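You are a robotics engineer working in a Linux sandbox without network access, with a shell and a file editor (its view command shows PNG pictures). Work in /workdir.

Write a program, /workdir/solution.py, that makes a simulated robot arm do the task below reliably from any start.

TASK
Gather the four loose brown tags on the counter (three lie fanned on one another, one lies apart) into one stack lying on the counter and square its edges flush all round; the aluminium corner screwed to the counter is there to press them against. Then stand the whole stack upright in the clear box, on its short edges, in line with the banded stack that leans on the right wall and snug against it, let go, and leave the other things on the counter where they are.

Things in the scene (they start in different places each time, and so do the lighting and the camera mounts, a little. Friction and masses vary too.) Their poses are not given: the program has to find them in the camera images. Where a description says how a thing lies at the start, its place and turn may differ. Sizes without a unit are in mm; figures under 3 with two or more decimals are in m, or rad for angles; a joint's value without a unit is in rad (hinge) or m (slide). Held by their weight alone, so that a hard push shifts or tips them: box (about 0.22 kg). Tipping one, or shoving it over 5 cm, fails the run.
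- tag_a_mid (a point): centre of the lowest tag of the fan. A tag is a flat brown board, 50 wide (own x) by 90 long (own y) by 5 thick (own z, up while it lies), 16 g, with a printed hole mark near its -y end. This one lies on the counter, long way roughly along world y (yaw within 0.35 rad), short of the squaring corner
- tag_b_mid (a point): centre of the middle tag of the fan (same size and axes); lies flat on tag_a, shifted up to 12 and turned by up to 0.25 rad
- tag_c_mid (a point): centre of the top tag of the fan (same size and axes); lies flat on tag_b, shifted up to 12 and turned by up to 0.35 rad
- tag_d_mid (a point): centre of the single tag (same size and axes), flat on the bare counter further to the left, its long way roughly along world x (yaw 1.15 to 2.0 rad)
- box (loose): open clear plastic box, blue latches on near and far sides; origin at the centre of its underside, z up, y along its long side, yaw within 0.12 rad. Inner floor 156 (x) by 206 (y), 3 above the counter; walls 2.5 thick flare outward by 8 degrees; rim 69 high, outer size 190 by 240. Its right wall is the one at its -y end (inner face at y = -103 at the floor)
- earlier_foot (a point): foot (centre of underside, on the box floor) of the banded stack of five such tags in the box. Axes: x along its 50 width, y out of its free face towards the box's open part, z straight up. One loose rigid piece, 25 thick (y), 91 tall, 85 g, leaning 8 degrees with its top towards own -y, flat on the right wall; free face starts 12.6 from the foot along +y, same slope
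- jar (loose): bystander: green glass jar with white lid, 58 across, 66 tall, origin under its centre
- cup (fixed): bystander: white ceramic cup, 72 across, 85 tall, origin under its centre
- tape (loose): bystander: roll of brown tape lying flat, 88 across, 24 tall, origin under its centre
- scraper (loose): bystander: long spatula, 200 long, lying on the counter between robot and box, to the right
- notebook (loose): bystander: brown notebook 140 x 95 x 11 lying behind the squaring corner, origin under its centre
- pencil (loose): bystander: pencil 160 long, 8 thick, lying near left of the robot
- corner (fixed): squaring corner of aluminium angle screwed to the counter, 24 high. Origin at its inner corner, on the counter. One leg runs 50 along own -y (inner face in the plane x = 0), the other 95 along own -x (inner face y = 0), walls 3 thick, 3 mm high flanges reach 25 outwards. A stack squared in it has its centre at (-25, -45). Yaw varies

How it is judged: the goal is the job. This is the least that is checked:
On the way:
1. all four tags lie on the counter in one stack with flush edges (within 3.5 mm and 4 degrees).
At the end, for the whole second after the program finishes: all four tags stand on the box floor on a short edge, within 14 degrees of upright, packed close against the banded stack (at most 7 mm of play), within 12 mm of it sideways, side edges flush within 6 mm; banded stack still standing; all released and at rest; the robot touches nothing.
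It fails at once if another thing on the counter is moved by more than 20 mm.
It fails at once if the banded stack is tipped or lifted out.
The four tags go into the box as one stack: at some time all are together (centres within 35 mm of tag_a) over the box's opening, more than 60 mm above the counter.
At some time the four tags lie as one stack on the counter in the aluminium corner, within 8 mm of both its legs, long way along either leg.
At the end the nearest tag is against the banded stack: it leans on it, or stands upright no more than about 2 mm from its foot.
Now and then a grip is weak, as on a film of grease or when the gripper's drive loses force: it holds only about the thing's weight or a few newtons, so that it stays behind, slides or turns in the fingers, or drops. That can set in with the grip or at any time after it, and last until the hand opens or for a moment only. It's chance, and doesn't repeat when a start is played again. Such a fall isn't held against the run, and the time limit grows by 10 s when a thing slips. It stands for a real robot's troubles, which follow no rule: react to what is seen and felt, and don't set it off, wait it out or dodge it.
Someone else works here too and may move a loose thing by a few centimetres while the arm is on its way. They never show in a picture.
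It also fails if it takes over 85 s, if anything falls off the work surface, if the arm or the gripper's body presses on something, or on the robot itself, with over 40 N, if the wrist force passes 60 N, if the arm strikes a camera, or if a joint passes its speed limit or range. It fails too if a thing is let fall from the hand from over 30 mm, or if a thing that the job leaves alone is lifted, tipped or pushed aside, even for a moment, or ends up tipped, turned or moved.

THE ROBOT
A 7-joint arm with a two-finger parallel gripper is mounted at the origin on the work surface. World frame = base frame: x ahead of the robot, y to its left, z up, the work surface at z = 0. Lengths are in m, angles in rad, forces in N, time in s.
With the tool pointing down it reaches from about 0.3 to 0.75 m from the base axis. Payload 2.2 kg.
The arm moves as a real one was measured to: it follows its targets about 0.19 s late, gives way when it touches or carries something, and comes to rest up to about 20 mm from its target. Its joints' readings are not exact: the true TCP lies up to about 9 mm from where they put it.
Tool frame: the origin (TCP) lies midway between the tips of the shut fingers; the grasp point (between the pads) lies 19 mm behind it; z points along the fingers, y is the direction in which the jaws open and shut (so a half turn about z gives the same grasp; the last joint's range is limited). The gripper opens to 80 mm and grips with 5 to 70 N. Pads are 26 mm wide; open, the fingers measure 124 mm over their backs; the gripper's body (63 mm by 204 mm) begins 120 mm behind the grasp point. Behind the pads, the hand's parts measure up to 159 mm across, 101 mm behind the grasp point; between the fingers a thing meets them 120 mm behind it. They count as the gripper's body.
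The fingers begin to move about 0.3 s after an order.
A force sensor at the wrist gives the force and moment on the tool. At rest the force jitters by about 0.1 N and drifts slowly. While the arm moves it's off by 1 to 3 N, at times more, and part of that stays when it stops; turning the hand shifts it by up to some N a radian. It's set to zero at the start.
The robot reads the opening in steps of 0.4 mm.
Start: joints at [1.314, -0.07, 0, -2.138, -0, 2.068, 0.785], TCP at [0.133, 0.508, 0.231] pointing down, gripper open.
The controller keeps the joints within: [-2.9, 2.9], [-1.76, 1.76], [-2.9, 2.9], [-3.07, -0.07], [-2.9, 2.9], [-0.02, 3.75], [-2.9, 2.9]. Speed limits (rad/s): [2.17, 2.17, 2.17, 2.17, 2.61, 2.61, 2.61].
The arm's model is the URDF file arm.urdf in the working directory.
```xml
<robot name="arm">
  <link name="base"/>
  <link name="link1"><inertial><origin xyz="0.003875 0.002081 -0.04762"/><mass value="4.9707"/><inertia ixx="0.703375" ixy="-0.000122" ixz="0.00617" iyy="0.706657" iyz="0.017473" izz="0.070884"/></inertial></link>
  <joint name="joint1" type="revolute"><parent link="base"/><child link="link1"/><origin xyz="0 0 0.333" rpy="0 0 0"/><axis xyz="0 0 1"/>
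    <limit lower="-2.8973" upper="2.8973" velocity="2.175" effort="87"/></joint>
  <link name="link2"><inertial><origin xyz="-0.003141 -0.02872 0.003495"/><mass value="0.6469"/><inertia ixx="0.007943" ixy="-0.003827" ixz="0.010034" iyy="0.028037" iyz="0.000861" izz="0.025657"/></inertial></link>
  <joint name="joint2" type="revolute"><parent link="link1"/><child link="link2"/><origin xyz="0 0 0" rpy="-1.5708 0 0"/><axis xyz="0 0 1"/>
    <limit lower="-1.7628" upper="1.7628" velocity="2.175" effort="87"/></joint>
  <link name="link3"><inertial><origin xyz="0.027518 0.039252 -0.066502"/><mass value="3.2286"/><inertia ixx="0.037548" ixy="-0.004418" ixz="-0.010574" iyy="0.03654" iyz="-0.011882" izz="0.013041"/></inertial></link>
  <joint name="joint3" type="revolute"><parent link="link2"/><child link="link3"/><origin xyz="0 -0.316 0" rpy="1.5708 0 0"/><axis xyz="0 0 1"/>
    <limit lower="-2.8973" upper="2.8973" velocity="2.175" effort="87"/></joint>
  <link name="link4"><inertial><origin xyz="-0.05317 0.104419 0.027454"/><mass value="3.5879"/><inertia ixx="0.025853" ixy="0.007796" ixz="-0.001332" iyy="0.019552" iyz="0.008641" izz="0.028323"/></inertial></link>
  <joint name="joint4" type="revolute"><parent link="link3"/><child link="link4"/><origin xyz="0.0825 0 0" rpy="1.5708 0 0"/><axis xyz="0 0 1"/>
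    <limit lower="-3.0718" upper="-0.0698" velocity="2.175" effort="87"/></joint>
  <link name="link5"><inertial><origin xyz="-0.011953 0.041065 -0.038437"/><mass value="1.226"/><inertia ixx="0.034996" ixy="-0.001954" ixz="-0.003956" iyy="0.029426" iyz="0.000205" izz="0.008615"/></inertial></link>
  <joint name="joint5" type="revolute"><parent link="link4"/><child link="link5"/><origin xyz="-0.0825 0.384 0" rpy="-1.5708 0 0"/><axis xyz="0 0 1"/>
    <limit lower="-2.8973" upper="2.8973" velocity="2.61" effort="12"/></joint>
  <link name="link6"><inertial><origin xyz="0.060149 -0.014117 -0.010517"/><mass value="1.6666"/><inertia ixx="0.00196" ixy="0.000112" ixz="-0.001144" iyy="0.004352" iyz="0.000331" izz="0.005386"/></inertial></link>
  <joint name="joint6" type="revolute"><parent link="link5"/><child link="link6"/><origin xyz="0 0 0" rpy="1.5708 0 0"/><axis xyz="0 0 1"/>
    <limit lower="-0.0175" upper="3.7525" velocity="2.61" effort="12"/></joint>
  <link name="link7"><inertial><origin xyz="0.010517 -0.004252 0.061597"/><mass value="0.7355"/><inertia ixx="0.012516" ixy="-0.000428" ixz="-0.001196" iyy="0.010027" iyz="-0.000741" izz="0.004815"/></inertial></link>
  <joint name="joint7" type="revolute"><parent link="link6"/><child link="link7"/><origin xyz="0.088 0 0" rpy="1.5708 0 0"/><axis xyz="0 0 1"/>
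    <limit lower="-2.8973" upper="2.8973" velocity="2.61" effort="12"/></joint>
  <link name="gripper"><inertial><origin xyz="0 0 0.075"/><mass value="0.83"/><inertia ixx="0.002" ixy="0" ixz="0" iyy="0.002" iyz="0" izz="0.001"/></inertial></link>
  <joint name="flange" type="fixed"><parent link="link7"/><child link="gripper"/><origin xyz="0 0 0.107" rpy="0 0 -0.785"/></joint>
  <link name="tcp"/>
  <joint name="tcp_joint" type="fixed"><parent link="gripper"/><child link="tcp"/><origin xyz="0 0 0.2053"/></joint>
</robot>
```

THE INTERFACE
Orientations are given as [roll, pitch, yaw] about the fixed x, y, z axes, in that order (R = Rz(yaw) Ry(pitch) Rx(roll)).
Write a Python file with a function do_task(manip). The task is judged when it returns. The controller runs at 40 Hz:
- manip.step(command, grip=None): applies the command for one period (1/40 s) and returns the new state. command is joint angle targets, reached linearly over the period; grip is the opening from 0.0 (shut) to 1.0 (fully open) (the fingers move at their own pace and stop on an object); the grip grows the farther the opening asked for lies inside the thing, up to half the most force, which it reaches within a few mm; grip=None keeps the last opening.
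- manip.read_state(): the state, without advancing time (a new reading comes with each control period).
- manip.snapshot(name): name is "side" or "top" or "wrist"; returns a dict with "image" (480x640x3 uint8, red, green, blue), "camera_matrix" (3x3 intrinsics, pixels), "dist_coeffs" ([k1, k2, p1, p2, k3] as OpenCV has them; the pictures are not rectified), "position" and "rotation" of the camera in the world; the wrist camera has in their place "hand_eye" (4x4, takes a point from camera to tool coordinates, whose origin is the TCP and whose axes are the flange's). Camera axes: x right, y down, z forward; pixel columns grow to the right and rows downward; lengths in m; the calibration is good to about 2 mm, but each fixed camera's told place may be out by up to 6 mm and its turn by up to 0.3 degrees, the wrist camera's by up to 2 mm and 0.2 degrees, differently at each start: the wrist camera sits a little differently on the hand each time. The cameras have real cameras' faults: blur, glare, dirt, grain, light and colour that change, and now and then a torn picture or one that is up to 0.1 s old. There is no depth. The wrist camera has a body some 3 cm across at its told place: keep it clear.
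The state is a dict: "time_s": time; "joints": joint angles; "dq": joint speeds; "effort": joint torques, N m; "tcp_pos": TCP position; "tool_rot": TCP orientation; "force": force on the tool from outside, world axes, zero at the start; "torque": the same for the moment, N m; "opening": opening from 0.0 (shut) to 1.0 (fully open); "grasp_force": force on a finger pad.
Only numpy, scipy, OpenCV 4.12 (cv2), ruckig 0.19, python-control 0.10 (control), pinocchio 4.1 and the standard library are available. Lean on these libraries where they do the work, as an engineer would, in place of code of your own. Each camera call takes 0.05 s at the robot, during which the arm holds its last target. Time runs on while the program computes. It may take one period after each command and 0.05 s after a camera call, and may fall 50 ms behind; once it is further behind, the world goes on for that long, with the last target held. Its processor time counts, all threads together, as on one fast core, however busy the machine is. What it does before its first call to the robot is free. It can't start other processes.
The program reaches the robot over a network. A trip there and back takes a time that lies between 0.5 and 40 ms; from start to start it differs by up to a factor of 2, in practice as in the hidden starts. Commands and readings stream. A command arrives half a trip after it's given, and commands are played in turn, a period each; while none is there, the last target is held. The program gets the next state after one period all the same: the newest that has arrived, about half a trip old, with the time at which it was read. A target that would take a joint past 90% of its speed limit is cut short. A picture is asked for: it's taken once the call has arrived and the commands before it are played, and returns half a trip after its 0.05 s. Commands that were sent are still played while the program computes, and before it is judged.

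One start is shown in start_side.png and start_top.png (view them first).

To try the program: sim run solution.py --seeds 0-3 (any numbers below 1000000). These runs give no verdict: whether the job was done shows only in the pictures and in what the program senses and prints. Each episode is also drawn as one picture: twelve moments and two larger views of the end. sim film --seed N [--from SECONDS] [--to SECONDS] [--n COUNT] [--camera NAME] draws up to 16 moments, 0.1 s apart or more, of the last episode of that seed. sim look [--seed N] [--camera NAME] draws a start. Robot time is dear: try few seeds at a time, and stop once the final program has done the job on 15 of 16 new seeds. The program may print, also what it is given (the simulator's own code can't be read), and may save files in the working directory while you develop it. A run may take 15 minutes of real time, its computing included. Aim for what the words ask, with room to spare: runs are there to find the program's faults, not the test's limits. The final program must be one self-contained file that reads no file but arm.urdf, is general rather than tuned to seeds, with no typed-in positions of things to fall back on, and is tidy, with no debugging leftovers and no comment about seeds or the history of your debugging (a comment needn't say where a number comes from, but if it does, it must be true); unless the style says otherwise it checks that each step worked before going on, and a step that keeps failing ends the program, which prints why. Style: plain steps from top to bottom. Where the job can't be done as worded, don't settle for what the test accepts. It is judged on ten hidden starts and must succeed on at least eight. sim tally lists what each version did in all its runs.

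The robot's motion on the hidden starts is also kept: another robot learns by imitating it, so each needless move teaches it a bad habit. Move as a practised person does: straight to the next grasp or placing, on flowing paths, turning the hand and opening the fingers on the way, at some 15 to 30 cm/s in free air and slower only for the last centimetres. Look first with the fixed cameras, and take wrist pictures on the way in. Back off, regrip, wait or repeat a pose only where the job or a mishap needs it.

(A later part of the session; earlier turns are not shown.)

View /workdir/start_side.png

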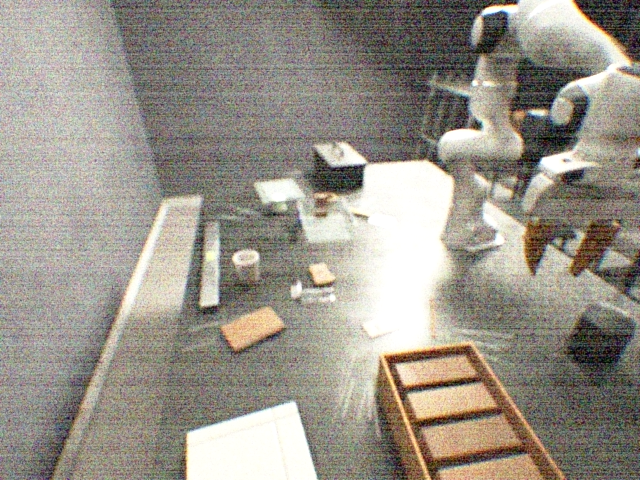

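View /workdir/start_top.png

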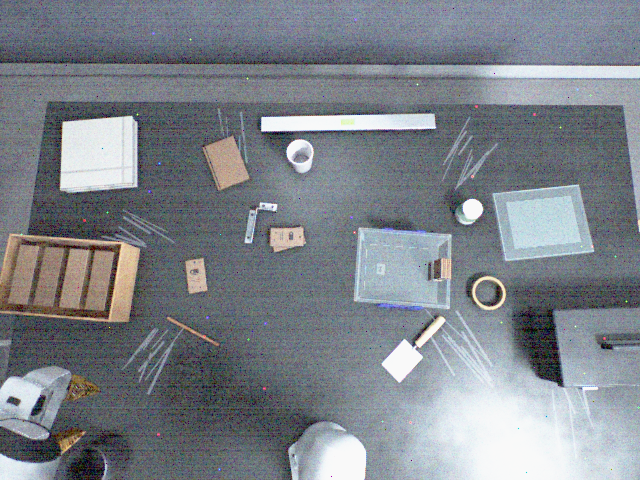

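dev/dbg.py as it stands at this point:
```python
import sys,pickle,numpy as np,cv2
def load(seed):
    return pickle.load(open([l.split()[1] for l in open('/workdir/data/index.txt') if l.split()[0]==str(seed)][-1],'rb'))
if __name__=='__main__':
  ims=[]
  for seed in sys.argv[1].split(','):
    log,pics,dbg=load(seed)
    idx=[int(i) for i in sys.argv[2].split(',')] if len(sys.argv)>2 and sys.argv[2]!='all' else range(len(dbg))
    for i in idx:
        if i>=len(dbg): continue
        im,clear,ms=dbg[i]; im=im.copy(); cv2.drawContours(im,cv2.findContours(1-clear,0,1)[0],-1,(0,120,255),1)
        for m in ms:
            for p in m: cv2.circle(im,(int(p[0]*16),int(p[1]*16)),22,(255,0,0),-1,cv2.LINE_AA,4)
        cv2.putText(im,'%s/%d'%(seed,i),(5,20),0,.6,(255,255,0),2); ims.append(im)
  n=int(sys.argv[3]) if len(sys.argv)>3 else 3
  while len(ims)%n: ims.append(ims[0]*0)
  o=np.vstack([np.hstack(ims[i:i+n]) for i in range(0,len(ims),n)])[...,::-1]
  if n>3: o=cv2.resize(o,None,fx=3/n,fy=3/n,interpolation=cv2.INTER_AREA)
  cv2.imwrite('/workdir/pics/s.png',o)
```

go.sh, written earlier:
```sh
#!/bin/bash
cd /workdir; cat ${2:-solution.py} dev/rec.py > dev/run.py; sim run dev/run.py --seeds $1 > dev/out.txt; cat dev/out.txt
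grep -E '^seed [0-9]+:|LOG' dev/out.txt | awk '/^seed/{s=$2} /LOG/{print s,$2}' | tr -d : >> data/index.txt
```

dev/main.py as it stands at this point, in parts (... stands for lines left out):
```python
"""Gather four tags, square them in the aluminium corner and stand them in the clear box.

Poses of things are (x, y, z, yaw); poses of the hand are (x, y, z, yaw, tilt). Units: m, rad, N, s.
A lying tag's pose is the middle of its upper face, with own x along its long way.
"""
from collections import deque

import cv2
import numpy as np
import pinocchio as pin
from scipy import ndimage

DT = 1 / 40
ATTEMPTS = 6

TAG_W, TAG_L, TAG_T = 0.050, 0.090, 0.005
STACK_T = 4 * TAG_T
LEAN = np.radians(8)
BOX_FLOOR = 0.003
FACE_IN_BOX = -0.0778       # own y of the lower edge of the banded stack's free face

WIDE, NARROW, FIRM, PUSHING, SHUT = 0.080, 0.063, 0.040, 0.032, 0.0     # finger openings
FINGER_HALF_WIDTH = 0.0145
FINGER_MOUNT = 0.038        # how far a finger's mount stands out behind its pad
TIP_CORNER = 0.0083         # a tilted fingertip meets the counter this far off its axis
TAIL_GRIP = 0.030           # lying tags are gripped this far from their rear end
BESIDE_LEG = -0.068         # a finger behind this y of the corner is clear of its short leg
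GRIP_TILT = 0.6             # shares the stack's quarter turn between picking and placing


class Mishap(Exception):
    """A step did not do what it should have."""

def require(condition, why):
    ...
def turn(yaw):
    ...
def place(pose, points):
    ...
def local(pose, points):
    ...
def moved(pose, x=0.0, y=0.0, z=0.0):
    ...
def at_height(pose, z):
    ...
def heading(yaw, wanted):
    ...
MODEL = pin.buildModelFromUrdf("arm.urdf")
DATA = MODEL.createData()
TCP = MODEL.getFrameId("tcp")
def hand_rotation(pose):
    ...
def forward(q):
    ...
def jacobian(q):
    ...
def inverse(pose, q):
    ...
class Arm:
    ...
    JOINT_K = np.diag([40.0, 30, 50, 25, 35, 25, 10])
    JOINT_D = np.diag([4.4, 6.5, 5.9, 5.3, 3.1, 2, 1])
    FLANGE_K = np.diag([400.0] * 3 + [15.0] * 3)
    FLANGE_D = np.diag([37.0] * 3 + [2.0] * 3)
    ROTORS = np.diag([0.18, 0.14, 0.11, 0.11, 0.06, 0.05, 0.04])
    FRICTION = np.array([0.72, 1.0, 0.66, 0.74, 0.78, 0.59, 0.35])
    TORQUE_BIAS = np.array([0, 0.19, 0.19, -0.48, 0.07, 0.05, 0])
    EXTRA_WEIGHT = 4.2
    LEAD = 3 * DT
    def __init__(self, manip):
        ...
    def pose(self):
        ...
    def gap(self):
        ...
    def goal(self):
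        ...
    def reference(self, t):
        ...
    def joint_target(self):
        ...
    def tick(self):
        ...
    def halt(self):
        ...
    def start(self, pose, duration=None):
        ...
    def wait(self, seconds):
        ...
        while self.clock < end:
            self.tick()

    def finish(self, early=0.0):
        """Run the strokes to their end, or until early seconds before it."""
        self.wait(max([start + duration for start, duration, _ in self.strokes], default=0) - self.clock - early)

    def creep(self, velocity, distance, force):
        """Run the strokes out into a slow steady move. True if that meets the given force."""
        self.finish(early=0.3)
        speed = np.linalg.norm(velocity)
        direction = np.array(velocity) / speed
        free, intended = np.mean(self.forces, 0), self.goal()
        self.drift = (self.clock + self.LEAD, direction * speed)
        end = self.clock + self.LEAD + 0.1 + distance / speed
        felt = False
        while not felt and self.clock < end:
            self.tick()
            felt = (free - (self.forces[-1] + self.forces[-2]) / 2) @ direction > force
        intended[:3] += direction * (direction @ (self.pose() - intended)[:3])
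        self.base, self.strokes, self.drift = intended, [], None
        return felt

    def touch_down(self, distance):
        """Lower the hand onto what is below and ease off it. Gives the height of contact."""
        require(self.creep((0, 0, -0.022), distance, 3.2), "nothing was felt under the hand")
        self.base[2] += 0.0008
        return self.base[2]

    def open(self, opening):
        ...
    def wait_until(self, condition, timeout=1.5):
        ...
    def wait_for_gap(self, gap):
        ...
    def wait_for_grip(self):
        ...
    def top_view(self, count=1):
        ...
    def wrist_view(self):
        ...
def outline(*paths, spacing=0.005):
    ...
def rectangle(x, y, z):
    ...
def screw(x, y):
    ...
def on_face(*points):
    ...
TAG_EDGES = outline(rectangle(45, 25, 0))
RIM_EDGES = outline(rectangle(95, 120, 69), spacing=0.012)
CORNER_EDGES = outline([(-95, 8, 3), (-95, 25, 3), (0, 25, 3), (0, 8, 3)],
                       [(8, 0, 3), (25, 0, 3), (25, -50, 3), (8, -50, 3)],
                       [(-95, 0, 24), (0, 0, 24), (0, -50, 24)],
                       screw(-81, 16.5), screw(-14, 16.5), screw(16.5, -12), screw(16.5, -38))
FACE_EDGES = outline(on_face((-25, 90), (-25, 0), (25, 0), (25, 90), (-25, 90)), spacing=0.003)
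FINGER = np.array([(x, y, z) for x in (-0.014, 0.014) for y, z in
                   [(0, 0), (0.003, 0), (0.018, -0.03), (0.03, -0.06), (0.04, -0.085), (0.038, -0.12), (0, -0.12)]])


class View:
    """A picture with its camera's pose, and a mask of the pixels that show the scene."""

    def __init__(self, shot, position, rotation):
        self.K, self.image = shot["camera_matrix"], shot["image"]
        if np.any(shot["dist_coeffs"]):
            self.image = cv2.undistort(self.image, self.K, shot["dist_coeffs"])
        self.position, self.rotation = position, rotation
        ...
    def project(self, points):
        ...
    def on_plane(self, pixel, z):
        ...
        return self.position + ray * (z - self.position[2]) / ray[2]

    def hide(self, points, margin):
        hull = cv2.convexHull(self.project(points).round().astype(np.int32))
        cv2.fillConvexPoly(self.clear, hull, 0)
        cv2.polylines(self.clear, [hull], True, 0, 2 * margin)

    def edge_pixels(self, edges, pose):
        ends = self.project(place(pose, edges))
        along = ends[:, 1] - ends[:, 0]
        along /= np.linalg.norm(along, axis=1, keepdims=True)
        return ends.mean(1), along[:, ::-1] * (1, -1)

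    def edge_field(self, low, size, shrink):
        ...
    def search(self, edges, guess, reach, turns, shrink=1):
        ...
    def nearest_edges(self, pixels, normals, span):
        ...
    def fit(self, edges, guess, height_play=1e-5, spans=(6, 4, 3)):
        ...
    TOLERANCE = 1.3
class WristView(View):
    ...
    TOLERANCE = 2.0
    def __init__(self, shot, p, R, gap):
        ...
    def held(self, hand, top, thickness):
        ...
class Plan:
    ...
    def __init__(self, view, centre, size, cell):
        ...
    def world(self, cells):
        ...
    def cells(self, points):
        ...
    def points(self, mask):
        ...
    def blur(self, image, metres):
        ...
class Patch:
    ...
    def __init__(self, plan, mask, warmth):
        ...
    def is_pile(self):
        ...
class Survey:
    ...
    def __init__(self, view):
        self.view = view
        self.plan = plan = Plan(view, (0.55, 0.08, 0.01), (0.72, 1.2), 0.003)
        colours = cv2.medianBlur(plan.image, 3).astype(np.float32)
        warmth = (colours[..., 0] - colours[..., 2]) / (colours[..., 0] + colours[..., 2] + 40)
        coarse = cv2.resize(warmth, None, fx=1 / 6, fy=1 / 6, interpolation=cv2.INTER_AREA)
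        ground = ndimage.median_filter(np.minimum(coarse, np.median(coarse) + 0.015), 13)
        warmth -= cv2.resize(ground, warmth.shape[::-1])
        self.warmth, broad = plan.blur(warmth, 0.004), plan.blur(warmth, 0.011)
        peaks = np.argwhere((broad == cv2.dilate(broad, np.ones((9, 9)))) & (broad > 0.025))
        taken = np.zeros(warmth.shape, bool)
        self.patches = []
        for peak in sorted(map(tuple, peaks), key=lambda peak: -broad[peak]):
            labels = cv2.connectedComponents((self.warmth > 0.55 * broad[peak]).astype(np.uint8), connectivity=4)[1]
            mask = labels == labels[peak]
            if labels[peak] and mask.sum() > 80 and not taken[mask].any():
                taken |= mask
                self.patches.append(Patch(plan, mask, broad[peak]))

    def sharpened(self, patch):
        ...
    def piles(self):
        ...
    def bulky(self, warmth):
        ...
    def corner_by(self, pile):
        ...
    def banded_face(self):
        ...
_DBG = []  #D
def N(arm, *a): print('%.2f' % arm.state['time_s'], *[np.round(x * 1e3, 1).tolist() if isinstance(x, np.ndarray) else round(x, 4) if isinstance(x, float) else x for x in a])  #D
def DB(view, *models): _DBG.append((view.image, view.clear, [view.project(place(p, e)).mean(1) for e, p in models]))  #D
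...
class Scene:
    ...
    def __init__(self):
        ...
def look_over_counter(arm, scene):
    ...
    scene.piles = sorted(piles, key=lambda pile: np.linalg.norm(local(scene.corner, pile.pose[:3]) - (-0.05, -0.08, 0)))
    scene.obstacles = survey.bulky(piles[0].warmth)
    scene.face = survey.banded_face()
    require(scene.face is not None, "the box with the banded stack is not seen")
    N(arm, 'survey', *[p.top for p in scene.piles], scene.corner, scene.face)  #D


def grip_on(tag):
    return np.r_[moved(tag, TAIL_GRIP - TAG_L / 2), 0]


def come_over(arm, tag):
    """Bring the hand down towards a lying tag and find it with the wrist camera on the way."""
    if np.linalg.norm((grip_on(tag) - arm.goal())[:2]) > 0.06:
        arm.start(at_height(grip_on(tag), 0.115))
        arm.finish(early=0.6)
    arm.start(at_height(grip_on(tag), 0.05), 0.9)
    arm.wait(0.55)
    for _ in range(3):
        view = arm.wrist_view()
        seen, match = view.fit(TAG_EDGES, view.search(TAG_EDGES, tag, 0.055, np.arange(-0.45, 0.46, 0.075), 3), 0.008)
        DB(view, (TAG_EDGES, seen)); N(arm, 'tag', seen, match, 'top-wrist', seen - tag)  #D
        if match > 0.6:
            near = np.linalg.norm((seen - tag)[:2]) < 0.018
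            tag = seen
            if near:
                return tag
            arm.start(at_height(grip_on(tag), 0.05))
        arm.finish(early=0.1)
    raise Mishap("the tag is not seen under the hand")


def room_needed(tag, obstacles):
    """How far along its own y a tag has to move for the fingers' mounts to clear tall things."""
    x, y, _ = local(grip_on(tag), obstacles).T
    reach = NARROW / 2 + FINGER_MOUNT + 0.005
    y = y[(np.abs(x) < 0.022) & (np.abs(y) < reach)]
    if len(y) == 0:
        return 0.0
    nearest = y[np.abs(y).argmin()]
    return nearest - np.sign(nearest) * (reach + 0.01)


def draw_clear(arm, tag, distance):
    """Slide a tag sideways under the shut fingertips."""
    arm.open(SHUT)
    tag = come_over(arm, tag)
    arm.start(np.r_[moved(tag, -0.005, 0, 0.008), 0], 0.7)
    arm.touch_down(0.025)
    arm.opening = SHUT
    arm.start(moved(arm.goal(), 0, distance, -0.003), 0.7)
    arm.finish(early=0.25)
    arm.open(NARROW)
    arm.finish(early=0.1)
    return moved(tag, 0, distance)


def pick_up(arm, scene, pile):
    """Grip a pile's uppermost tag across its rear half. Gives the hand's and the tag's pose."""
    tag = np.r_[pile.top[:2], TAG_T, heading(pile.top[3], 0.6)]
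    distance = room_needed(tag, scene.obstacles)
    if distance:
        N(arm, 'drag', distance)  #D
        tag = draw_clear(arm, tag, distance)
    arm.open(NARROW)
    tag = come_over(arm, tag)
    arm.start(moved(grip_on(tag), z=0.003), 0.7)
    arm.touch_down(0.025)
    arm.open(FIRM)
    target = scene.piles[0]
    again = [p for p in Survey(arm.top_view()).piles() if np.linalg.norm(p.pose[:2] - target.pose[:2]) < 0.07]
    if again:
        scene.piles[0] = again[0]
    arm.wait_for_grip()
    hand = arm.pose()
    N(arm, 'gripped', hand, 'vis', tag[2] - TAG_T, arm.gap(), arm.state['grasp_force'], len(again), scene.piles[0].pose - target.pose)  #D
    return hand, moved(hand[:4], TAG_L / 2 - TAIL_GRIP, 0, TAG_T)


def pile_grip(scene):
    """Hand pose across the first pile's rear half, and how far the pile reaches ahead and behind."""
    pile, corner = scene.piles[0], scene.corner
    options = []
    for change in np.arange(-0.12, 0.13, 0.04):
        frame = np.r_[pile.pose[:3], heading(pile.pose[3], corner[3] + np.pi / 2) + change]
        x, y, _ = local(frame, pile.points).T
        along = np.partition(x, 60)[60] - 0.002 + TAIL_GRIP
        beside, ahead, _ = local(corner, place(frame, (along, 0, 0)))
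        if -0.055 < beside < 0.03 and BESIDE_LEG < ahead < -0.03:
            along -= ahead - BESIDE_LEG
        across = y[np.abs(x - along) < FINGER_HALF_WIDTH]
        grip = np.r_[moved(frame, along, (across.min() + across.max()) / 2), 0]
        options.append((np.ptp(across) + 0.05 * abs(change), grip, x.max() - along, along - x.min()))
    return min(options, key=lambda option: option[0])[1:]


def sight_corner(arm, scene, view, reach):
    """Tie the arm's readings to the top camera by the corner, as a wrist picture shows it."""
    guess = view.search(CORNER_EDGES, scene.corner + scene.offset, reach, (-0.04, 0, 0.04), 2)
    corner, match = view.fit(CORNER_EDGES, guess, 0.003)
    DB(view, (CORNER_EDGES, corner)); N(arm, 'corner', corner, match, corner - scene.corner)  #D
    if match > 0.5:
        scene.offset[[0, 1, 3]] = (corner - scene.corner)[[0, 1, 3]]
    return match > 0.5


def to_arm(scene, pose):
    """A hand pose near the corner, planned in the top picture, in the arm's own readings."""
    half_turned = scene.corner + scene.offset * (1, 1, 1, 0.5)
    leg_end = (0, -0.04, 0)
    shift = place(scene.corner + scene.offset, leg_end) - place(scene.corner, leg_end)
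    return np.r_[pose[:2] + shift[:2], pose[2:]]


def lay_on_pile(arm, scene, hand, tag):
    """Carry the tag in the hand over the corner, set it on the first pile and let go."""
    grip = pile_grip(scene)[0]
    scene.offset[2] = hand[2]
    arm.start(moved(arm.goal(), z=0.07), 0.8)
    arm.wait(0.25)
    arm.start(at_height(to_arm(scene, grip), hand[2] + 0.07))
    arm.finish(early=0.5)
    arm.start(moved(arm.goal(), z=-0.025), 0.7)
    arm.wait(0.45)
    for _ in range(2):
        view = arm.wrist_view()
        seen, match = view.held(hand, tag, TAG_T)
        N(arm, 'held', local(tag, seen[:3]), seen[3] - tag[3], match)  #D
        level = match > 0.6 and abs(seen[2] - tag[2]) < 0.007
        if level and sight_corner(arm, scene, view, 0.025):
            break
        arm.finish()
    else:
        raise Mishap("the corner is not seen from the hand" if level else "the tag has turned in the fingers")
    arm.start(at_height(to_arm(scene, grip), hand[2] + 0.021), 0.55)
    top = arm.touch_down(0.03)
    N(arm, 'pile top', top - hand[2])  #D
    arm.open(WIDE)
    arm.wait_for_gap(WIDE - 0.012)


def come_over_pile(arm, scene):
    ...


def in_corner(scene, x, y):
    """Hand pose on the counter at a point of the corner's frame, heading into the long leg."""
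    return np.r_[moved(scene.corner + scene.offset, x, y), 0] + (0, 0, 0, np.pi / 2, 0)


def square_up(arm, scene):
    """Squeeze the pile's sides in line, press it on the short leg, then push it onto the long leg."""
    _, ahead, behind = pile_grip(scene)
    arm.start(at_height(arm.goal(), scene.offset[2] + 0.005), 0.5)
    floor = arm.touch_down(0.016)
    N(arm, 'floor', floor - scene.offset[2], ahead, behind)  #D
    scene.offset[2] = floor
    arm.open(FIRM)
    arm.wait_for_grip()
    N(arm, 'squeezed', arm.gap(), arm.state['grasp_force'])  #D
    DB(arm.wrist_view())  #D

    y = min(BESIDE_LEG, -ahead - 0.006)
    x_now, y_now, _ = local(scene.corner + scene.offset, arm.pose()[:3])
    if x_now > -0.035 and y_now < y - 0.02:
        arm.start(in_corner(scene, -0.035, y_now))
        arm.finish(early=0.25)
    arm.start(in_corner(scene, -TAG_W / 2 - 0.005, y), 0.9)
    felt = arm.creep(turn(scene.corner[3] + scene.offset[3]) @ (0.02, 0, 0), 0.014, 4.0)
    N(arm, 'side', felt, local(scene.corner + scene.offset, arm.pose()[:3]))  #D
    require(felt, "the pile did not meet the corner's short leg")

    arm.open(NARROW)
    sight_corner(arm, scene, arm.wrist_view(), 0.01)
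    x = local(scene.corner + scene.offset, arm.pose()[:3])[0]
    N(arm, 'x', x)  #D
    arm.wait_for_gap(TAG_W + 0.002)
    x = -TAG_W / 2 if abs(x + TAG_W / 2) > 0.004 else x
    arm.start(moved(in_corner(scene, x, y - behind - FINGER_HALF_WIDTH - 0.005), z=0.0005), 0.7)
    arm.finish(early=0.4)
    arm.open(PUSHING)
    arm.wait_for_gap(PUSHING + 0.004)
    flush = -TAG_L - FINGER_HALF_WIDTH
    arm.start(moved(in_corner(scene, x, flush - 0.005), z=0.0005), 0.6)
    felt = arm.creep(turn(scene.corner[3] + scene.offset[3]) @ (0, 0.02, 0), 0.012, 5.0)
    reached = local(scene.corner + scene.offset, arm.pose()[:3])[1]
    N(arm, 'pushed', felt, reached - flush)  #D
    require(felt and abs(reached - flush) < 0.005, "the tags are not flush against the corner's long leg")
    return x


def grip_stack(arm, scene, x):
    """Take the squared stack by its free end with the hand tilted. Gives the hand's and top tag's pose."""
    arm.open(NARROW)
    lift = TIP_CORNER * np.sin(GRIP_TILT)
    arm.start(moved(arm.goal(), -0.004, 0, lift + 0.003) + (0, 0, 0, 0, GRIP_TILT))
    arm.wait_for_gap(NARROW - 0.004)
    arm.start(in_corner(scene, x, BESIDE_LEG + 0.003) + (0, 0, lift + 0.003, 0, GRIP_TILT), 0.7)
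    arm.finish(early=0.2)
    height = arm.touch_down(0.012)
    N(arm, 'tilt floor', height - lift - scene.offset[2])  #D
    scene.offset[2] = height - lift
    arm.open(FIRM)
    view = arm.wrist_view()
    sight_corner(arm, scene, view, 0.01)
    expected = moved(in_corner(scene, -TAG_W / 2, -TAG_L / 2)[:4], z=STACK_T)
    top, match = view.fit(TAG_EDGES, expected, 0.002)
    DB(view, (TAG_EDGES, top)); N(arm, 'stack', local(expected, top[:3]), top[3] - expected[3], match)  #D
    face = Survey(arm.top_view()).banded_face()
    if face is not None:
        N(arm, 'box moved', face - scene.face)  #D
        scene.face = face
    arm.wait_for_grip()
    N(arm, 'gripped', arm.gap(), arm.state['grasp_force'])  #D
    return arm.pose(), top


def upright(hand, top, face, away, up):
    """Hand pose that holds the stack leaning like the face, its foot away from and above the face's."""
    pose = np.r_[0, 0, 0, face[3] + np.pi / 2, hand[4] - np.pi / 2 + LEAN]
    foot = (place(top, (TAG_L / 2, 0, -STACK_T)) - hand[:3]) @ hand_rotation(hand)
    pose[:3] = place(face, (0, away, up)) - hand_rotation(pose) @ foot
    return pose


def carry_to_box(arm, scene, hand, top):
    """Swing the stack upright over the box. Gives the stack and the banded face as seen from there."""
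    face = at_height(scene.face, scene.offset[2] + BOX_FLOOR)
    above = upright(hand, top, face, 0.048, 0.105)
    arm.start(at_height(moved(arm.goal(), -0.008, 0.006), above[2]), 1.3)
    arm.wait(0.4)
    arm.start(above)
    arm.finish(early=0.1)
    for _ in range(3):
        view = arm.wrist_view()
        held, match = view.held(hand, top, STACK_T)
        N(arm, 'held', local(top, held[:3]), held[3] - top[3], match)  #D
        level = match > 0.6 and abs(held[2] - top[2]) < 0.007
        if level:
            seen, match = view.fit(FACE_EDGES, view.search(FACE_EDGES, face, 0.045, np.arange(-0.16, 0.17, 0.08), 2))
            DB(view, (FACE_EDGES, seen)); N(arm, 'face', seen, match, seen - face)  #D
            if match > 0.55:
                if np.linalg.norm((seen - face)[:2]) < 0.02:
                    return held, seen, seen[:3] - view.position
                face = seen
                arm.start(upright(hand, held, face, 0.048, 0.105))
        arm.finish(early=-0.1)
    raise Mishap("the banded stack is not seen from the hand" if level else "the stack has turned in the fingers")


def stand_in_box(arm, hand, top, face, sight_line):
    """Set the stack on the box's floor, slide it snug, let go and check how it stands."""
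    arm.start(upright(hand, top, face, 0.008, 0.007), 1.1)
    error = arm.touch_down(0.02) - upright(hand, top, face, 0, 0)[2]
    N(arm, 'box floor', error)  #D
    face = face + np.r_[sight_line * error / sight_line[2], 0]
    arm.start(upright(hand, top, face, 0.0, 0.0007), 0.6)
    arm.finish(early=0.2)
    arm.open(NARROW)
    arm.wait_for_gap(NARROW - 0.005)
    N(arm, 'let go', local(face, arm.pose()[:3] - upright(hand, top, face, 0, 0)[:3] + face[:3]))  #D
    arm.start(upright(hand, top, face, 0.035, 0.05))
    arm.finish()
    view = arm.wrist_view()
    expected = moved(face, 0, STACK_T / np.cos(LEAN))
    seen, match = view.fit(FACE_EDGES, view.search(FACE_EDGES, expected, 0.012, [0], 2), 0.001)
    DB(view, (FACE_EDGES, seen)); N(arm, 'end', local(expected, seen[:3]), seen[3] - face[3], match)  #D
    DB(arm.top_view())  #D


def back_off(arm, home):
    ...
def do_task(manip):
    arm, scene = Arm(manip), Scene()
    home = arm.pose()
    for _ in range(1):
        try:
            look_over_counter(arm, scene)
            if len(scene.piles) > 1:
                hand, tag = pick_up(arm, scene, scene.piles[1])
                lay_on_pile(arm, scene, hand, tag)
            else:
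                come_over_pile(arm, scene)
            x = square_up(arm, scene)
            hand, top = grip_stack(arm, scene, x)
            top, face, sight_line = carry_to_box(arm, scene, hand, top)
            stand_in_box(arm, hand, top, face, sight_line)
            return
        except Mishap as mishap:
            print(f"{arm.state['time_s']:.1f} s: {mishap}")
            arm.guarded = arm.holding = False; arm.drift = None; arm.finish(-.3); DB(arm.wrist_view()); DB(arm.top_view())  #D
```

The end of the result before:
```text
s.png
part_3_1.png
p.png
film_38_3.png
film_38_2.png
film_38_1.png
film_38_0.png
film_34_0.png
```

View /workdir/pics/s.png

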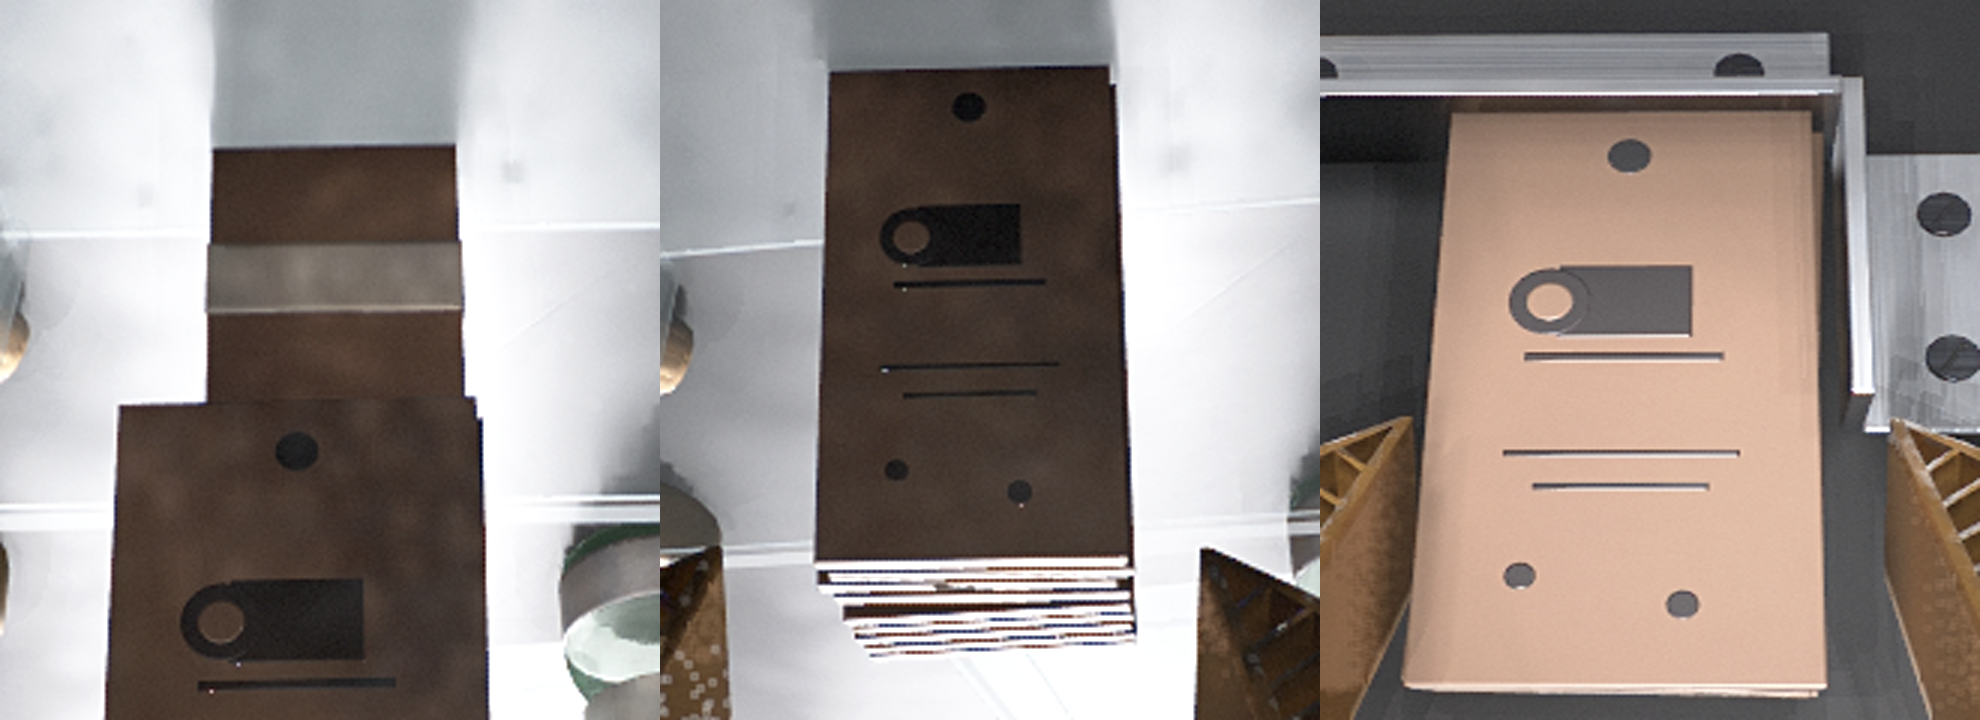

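```bash
cd /workdir; cat > dev/m2.py <<'E'
import sys;sys.path.insert(0,'dev')
from dbg import load
from main import *
np.set_printoptions(precision=1,suppress=True)
log,pics,_=load(3)
n,d,a,b,k=[p for p in pics if p[0]=='wrist'][-2]
p,R=forward(b['joints']); v=WristView(d,p,R,.047)
A=v.on_plane((200+213/3-.33,148/3-.33),.0075);B=v.on_plane((200+456/3-.33,144/3-.33),.0075); print(A*1e3,B*1e3,np.linalg.norm(A-B)*1e3)
f=np.r_[(A+B)/2,np.arctan2(*(B-A)[1::-1])]
for up in range(20,50,2): print(up,(v.project(place(f,np.array(on_face((0,up)))/1e3))[0]+.33-[200,0])*3)
E
python3 dev/m2.py
```

```text
[ 524.3 -258.2    7.5] [ 574.3 -255.8    7.5] 50.09641163105032
20 [334.3 228.4]
22 [334.3 236.8]
24 [334.3 245.3]
26 [334.3 253.8]
28 [334.3 262.3]
30 [334.3 270.9]
32 [334.3 279.6]
34 [334.3 288.2]
36 [334.3 296.9]
38 [334.3 305.7]
40 [334.3 314.5]
42 [334.3 323.3]
44 [334.3 332.2]
46 [334.3 341.1]
48 [334.3 350. ]
```

```bash
cd /workdir; python3 - <<'E'
s=open('dev/main.py').read()
def rep(a,b,n=1):
    global s
    assert s.count(a)>=1,a
    s=s.replace(a,b)
def between(a,b,new):
    global s
    i=s.index(a); j=s.index(b,i); s=s[:i]+new+s[j:]
rep("WIDE, NARROW, FIRM, PUSHING, SHUT = 0.080, 0.063, 0.040, 0.032, 0.0     # finger openings","WIDE, NARROW, LIGHT, FIRM, PUSHING = 0.080, 0.063, 0.0495, 0.040, 0.030     # finger openings")
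rep("TAIL_GRIP = 0.030 ","TAIL_GRIP = 0.021 ")
rep("BESIDE_LEG = -0.068 ","BESIDE_LEG = -0.067 ")
between("    def creep(","    def touch_down",'''    def creep(self, velocity, distance, force):
        """Run the strokes out into a slow steady move. True if the force is met within the distance."""
        self.finish(early=0.3)
        speed = np.linalg.norm(velocity)
        direction = np.array(velocity) / speed
        free, intended = np.mean(self.forces, 0), self.goal()
        self.drift = (self.clock + self.LEAD, direction * speed)
        end = self.clock + 0.3 + (distance + 0.015) / speed
        felt, travelled = False, -np.inf
        while not felt and travelled < distance and self.clock < end:
            self.tick()
            felt = (free - (self.forces[-1] + self.forces[-2]) / 2) @ direction > force
            travelled = direction @ (self.pose() - intended)[:3]
        intended[:3] += direction * travelled
        self.base, self.strokes, self.drift = intended, [], None
        return felt

''')
rep("FINGER = np.array","""FOOT_EDGES = outline(on_face((-25, 45), (-25, 0), (25, 0), (25, 45)), spacing=0.003)
BAND_EDGES = outline(on_face((-25, 23), (25, 23)), on_face((-25, 39), (25, 39)), spacing=0.006)
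FINGER = np.array""")
rep("    def edge_pixels(",'''    def browns(self):
        """The same view showing only how brown things are, free of shadows and reflections."""
        view = copy(self)
        view.image = cv2.cvtColor(np.clip(100 + 400 * brownness(cv2.blur(self.image, (3, 3))), 0, 255).astype(np.uint8),
                                  cv2.COLOR_GRAY2RGB)
        return view

    def edge_pixels(''')
rep("from collections import deque\n","from collections import deque\nfrom copy import copy\n")
rep("class View:\n",'''def brownness(image):
    red, blue = image[..., 0].astype(np.float32), image[..., 2].astype(np.float32)
    return (red - blue) / (red + blue + 40)


class View:
''')
between("        colours = cv2.medianBlur(plan.image, 3)","        coarse =","        warmth = brownness(cv2.medianBlur(plan.image, 3))\n")
between("def grip_on(tag):","def pile_grip",'''def grip_on(tag):
    return np.r_[moved(tag, TAIL_GRIP - TAG_L / 2), 0]


def across(tag):
    """Hand pose at a tag's middle with the jaws along its length."""
    return np.r_[tag[:3], heading(tag[3] + np.pi / 2, np.pi / 2), 0]


def come_over(arm, tag, hand_at):
    """Bring the hand down towards a lying tag and find it with the wrist camera on the way."""
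    if np.linalg.norm((hand_at(tag) - arm.goal())[:2]) > 0.08:
        arm.start(at_height(hand_at(tag), 0.12))
        arm.finish(early=0.6)
    arm.start(at_height(hand_at(tag), 0.05), 0.9)
    arm.finish(early=0.45)
    for _ in range(3):
        view = arm.wrist_view()
        seen, match = view.fit(TAG_EDGES, view.search(TAG_EDGES, tag, 0.055, np.arange(-0.45, 0.46, 0.075), 3), 0.008)
        DB(view, (TAG_EDGES, seen)); N(arm, 'tag', seen, match, 'top-wrist', seen - tag)  #D
        if match > 0.6:
            near = np.linalg.norm((seen - tag)[:2]) < 0.02
            tag = seen
            if near:
                return tag
            arm.start(at_height(hand_at(tag), 0.05))
        arm.finish(early=0.1)
    raise Mishap("the tag is not seen under the hand")


def room_needed(tag, obstacles, margin):
    """How far along its own y a tag has to move for the fingers' mounts to clear tall things."""
    x, y, _ = local(grip_on(tag), obstacles).T
    reach = NARROW / 2 + FINGER_MOUNT + margin
    y = y[(np.abs(x) < FINGER_HALF_WIDTH + margin) & (np.abs(y) < reach)]
    if len(y) == 0:
        return 0.0
    nearest = y[np.abs(y).argmin()]
    return nearest - np.sign(nearest) * (reach + 0.01)


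def sweep_clear(arm, tag, distance):
    """Push a tag sideways, out from beside something tall, with the fingers' narrow side."""
    arm.open(PUSHING)
    tag = come_over(arm, tag, across)
    behind = across(moved(tag, 0, -np.sign(distance) * (TAG_W / 2 + FINGER_HALF_WIDTH + 0.004)))
    behind[4] = -0.12 * np.sign(distance) * np.cos(behind[3] - tag[3] - np.pi / 2)
    arm.start(at_height(behind, arm.goal()[2] - 0.02), 0.7)
    arm.wait(0.4)
    arm.start(moved(behind, z=0.003), 0.6)
    arm.touch_down(0.025)
    tag = moved(tag, 0, distance)
    push = turn(tag[3]) @ (0, distance + np.sign(distance) * 0.004, 0)
    arm.start(arm.goal() + np.r_[push, 0, 0], 0.7)
    arm.finish(early=0.15)
    arm.start(at_height(arm.goal() - np.r_[0.1 * push, 0, 0], 0.06), 0.7)
    arm.wait(0.3)
    arm.open(NARROW)
    arm.start(at_height(grip_on(tag), 0.08))
    arm.finish(early=0.6)
    return tag


def pick_up(arm, scene, pile):
    """Grip a pile's uppermost tag across its rear half. Gives the hand's and the tag's pose."""
    tag = np.r_[pile.top[:2], TAG_T, heading(pile.top[3], 0.6)]
    distance = room_needed(tag, scene.obstacles, 0.005)
    if not distance:
        arm.open(NARROW)
        expected, tag = tag, come_over(arm, tag, grip_on)
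        if np.linalg.norm((tag - expected)[:2]) > 0.012:
            distance = room_needed(tag, scene.obstacles, 0.008)
    if distance:
        N(arm, 'sweep', distance)  #D
        tag = come_over(arm, sweep_clear(arm, tag, distance), grip_on)
    arm.start(moved(grip_on(tag), z=0.002), 0.7)
    arm.touch_down(0.025)
    arm.open(FIRM)
    target = scene.piles[0]
    again = [p for p in Survey(arm.top_view()).piles() if np.linalg.norm(p.pose[:2] - target.pose[:2]) < 0.07]
    if again:
        scene.piles[0] = again[0]
    arm.wait_for_grip()
    hand = arm.pose()
    N(arm, 'gripped', hand, 'vis', tag[2] - TAG_T, arm.gap(), arm.state['grasp_force'], len(again), scene.piles[0].pose - target.pose)  #D
    return hand, moved(hand[:4], TAG_L / 2 - TAIL_GRIP, 0, TAG_T)


''')
between("def to_arm(","def lay_on_pile",'''def to_arm(scene, hand):
    """A hand pose near the corner, planned in the top picture, in the arm's own readings."""
    return np.r_[place(scene.corner + scene.offset, local(scene.corner, hand[:3])), hand[3] + scene.offset[3], hand[4]]


''')
between("def square_up(","def upright(",'''def square_up(arm, scene):
    """Squeeze the pile's sides in line, press it into the corner, then push its rear ends flush."""
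    _, ahead, behind = pile_grip(scene)
    arm.start(at_height(arm.goal(), scene.offset[2] + 0.005), 0.5)
    floor = arm.touch_down(0.016)
    N(arm, 'floor', floor - scene.offset[2], ahead, behind)  #D
    scene.offset[2] = floor
    arm.open(FIRM)
    arm.wait_for_grip()
    N(arm, 'squeezed', arm.gap(), arm.state['grasp_force'])  #D
    DB(arm.wrist_view())  #D

    x, y = -TAG_W / 2, min(BESIDE_LEG - 0.008, -ahead - 0.004)
    x_now, y_now, _ = local(scene.corner + scene.offset, arm.pose()[:3])
    arm.start(moved(arm.goal(), z=0.0015), 0.3)
    if x_now > x - 0.01 and y_now < y - 0.02:
        arm.start(moved(in_corner(scene, x - 0.01, y_now), z=0.0015))
        arm.finish(early=0.25)
    arm.start(moved(in_corner(scene, x - 0.003, y), z=0.0015), 0.9)
    arm.finish(early=0.25)
    arm.open(LIGHT)
    arm.finish(early=0.1)
    sight_corner(arm, scene, arm.wrist_view(), 0.01)

    # The lightly held tags stop at the long leg while the pads slide on, which turns them straight.
    inwards = turn(scene.corner[3] + scene.offset[3])[:, 1]
    arm.start(in_corner(scene, x, y), 0.4)
    felt = arm.creep(0.025 * inwards, BESIDE_LEG - y - 0.001, 14.0)
    N(arm, 'pressed', felt, local(scene.corner + scene.offset, arm.pose()[:3]), arm.state['force'] / 1e3, arm.gap(), arm.state['grasp_force'])  #D
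    arm.open(NARROW)
    DB(arm.wrist_view())  #D
    arm.wait_for_gap(TAG_W + 0.002)

    flush = -TAG_L - FINGER_HALF_WIDTH
    arm.start(moved(in_corner(scene, x, y - behind - FINGER_HALF_WIDTH - 0.004), z=0.0005), 0.7)
    arm.finish(early=0.4)
    arm.open(PUSHING)
    arm.wait_for_gap(PUSHING + 0.006)
    arm.start(moved(in_corner(scene, x, flush - 0.004), z=0.0005), 0.5)
    felt = arm.creep(0.02 * inwards, 0.01, 3.5)
    reached = local(scene.corner + scene.offset, arm.pose()[:3])[1]
    N(arm, 'pushed', felt, reached - flush)  #D
    require(felt and abs(reached - flush) < 0.005, "the tags are not flush against the corner's long leg")
    arm.start(moved(arm.goal(), -0.004), 0.3)


def grip_stack(arm, scene):
    """Take the squared stack by its free end with the hand tilted. Gives the hand's and top tag's pose."""
    arm.open(NARROW)
    lift = TIP_CORNER * np.sin(GRIP_TILT)
    tilted = np.array([0, 0, lift + 0.003, 0, GRIP_TILT])
    arm.start(arm.goal() + tilted, 1.2)
    arm.wait_for_gap(NARROW - 0.005)
    arm.start(in_corner(scene, -TAG_W / 2 - 0.0005, BESIDE_LEG + 0.002) + tilted, 0.7)
    arm.finish(early=0.2)
    height = arm.touch_down(0.012)
    N(arm, 'tilt floor', height - lift - scene.offset[2])  #D
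    scene.offset[2] = height - lift
    arm.open(FIRM)
    view = arm.wrist_view()
    top = moved(in_corner(scene, -TAG_W / 2, -TAG_L / 2)[:4], z=STACK_T)
    seen, match = view.fit(TAG_EDGES, top, 0.002)  #D
    DB(view, (TAG_EDGES, top)); N(arm, 'stack', local(top, seen[:3]), seen[3] - top[3], match)  #D
    face = Survey(arm.top_view()).banded_face()
    if face is not None:
        N(arm, 'box moved', face - scene.face)  #D
        scene.face = face
    arm.wait_for_grip()
    N(arm, 'gripped', arm.gap(), arm.state['grasp_force'])  #D
    return arm.pose(), top


''')
rep("    face = at_height(scene.face, scene.offset[2] + BOX_FLOOR)\n","    face = scene.face + scene.offset * (0, 0, 1, 1)\n")
rep("""            seen, match = view.fit(FACE_EDGES, view.search(FACE_EDGES, face, 0.045, np.arange(-0.16, 0.17, 0.08), 2))
            DB(view, (FACE_EDGES, seen)); N""","""            guess = view.browns().search(np.vstack([FOOT_EDGES, BAND_EDGES]), face, 0.045, np.arange(-0.16, 0.17, 0.08), 2)
            seen, match = view.fit(FOOT_EDGES, guess)
            DB(view, (FOOT_EDGES, seen), (BAND_EDGES, seen)); N""")
rep("            x = square_up(arm, scene)\n            hand, top = grip_stack(arm, scene, x)","            square_up(arm, scene)\n            hand, top = grip_stack(arm, scene)")
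rep("view.search(FACE_EDGES, expected, 0.012, [0], 2)","view.browns().search(FACE_EDGES, expected, 0.012, [0], 2)")
open('dev/main.py','w').write(s)
E
dev/go.sh 0-3 dev/main.py | grep -v drawn
```

```text
seed 0: ran (12.89 s, 0.07 s of it while the program computed)
  peaks (forces smoothed over 0.04 s; joint_speed as a share of its limit): {'wrist_N': 21.09, 'joint_speed': 0.79}
  printed:
    0.00 survey [502.4, 153.1, 10.0, 1705.5] [595.1, 322.7, 10.0, 3066.7] [578.4, 241.6, 0.0, 73.9] [596.3, -295.0, 3.0, -121.2]
    2.67 tag [596.8, 326.9, 12.6, -44.5] 0.997 top-wrist [1.7, 4.2, 7.6, 30.4]
    4.38 gripped [572.9, 327.2, 4.9, -47.8, -0.5] vis 0.0076 0.0464 35.0613 1 [-0.1, -1.6, -0.0, 7.9]
    6.51 held [-1.2, 0.2, 2.1] 0.009 0.9773
    6.51 corner [575.9, 242.4, 7.4, 110.1] 0.8792 [-2.5, 0.9, 7.4, 36.2]
    7.34 pile top 0.015
    8.67 floor -0.0003 0.0738 0.0219
    9.42 squeezed 0.0476 34.8269
    10.28 corner [577.9, 242.1, 4.9, 103.1] 0.856 [-0.5, 0.5, 4.9, 29.1]
    11.5 s: the hand ran into something
    LOG /workdir/data/r9222810_8048.pkl
seed 1: ran (25.86 s, 0.12 s of it while the program computed)
  peaks (forces smoothed over 0.04 s; joint_speed as a share of its limit): {'wrist_N': 5.78, 'joint_speed': 0.77}
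  printed:
    0.00 survey [435.2, 189.2, 10.0, 1446.5] [450.7, 467.0, 10.0, -3100.8] [504.4, 284.8, 0.0, 64.4] [534.4, -216.6, 3.0, 108.8]
    0.00 sweep -0.0212
    2.10 tag [461.1, 464.4, 9.6, 66.6] 0.9926 top-wrist [10.4, -2.6, 4.6, 25.8]
    6.13 tag [463.9, 446.6, 8.8, 67.3] 0.9943 top-wrist [1.4, 3.3, -0.8, 0.7]
    7.71 gripped [440.1, 444.5, 4.9, 68.5, 0.1] vis 0.0038 0.0464 34.9832 1 [-0.6, -1.0, -0.0, 1.7]
    9.66 held [-0.4, 1.8, -0.2] -0.0086 0.9583
    9.66 corner [508.7, 279.3, 9.1, 95.6] 0.8707 [4.3, -5.5, 9.1, 31.2]
    10.45 pile top 0.0151
    11.80 floor -0.0008 0.0752 0.021
    12.55 squeezed 0.048 34.7474
    13.43 corner [511.6, 278.2, 4.2, 89.4] 0.8842 [7.2, -6.6, 4.2, 24.9]
    14.37 pressed False [-24.7, -67.9, 0.0] [0.7, -3.2, 0.6] 0.0495 2.1376
    16.68 pushed True 0.0019
    18.36 tilt floor -0.0004
    18.38 stack [-2.2, 1.1, -0.8] 0.0085 0.5208
    18.38 box moved [-0.0, -0.5, -0.0, -3.1]
    18.95 gripped 0.0476 35.121
    21.38 held [-5.7, 1.5, 0.4] -0.0027 0.8066
    21.38 face [544.6, -227.3, 6.7, 138.4] 0.9838 [10.3, -10.2, 0.0, 7.7]
    22.69 box floor 0.0027
    23.64 let go [-0.1, -0.4, 0.9]
    24.44 end [-0.6, -0.1, -0.0] 0.076 0.9154
    LOG /workdir/data/r9222829_d342.pkl
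seed 2: ran (22.1 s, 0.12 s of it while the program computed)
  peaks (forces smoothed over 0.04 s; joint_speed as a share of its limit): {'wrist_N': 7.31, 'joint_speed': 0.81}; upsets: ['tag_d was moved 19 mm at 1.3 s']
  printed:
    0.00 survey [516.5, 179.8, 10.0, 1588.6] [422.0, 427.5, 10.0, -3017.5] [593.5, 261.8, 0.0, 17.8] [651.7, -176.7, 3.0, -96.2]
    1.97 tag [437.5, 424.4, 8.5, 145.8] 0.9965 top-wrist [15.5, -3.1, 3.5, 21.7]
    3.53 gripped [414.2, 420.7, 4.6, 142.7, 0.2] vis 0.0035 0.0464 34.9994 1 [-0.6, -0.2, -0.0, 4.9]
    5.53 held [-1.7, 0.2, -0.7] 0.0029 0.9849
    5.53 corner [589.2, 262.3, 8.4, 44.0] 0.9166 [-4.3, 0.5, 8.4, 26.2]
    6.29 pile top 0.0157
    7.57 floor 0.0001 0.0779 0.0212
    8.32 squeezed 0.0476 34.8663
    9.18 corner [591.2, 261.4, 3.6, 39.2] 0.8354 [-2.3, -0.4, 3.6, 21.5]
    10.44 pressed False [-26.8, -67.3, -0.1] [-1.7, -6.1, 1.7] 0.0495 3.4518
    12.90 pushed True 0.0029
    14.60 tilt floor -0.0004
    14.62 stack [-3.0, 1.6, 0.7] -0.0156 0.8875
    14.62 box moved [-1.1, 0.6, 0.0, -7.0]
    15.19 gripped 0.0476 35.1951
    17.54 held [-4.7, 1.3, -1.4] -0.0013 0.8764
    17.54 face [652.7, -177.5, 7.4, -71.5] 0.9943 [2.2, -1.4, 0.0, 10.2]
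    18.93 box floor 0.0029
    19.88 let go [0.2, 0.0, 0.4]
    20.68 end [0.3, -2.9, 5.7] 0.0388 0.7498
    LOG /workdir/data/r9222825_982c.pkl
seed 3: ran (23.15 s, 0.14 s of it while the program computed)
  peaks (forces smoothed over 0.04 s; joint_speed as a share of its limit): {'wrist_N': 6.4, 'joint_speed': 0.81}; upsets: ['tag_d was moved 25 mm at 1.2 s']
  printed:
    0.00 survey [525.1, 126.9, 10.0, 1576.2] [498.7, 390.9, 10.0, 3119.6] [590.7, 226.9, -0.0, -20.5] [546.1, -263.0, 3.0, 28.2]
    2.28 tag [492.6, 422.5, 10.9, 10.0] 0.9956 top-wrist [-6.0, 31.6, 5.9, 31.9]
    2.83 tag [492.9, 423.2, 11.8, 12.6] 0.9933 top-wrist [0.2, 0.7, 0.9, 2.6]
    4.52 gripped [468.9, 422.6, 4.8, 10.1, -0.5] vis 0.0068 0.0464 35.0334 1 [-0.2, 0.7, 0.0, 5.7]
    6.64 held [-1.0, 0.6, 1.2] -0.002 0.9715
    6.64 corner [591.5, 232.8, 9.5, 3.9] 0.8421 [0.8, 5.9, 9.5, 24.4]
    7.42 pile top 0.0154
    8.72 floor -0.0 0.0814 0.0224
    9.47 squeezed 0.0476 34.8458
    10.34 corner [594.3, 232.6, 4.8, -2.4] 0.8314 [3.6, 5.7, 4.8, 18.1]
    11.48 pressed False [-26.4, -67.8, -0.3] [-1.8, -2.9, 0.5] 0.0495 2.1208
    13.75 pushed True 0.0018
    15.55 tilt floor -0.0021
    15.57 stack [-4.0, 1.2, 3.8] -0.0087 0.9955
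    15.57 box moved [-0.3, -0.2, -0.0, 0.9]
    16.14 gripped 0.0468 35.2113
    18.57 held [-4.0, 1.0, 0.3] 0.0047 0.9647
    18.57 face [549.3, -258.6, 5.6, 51.4] 0.9978 [3.5, 4.6, 0.0, 4.2]
    19.98 box floor 0.0014
    20.93 let go [-0.2, 0.0, 1.0]
    21.73 end [0.8, 2.0, 0.8] 0.0378 0.9985
    LOG /workdir/data/r9222829_3dd4.pkl
4 run
```

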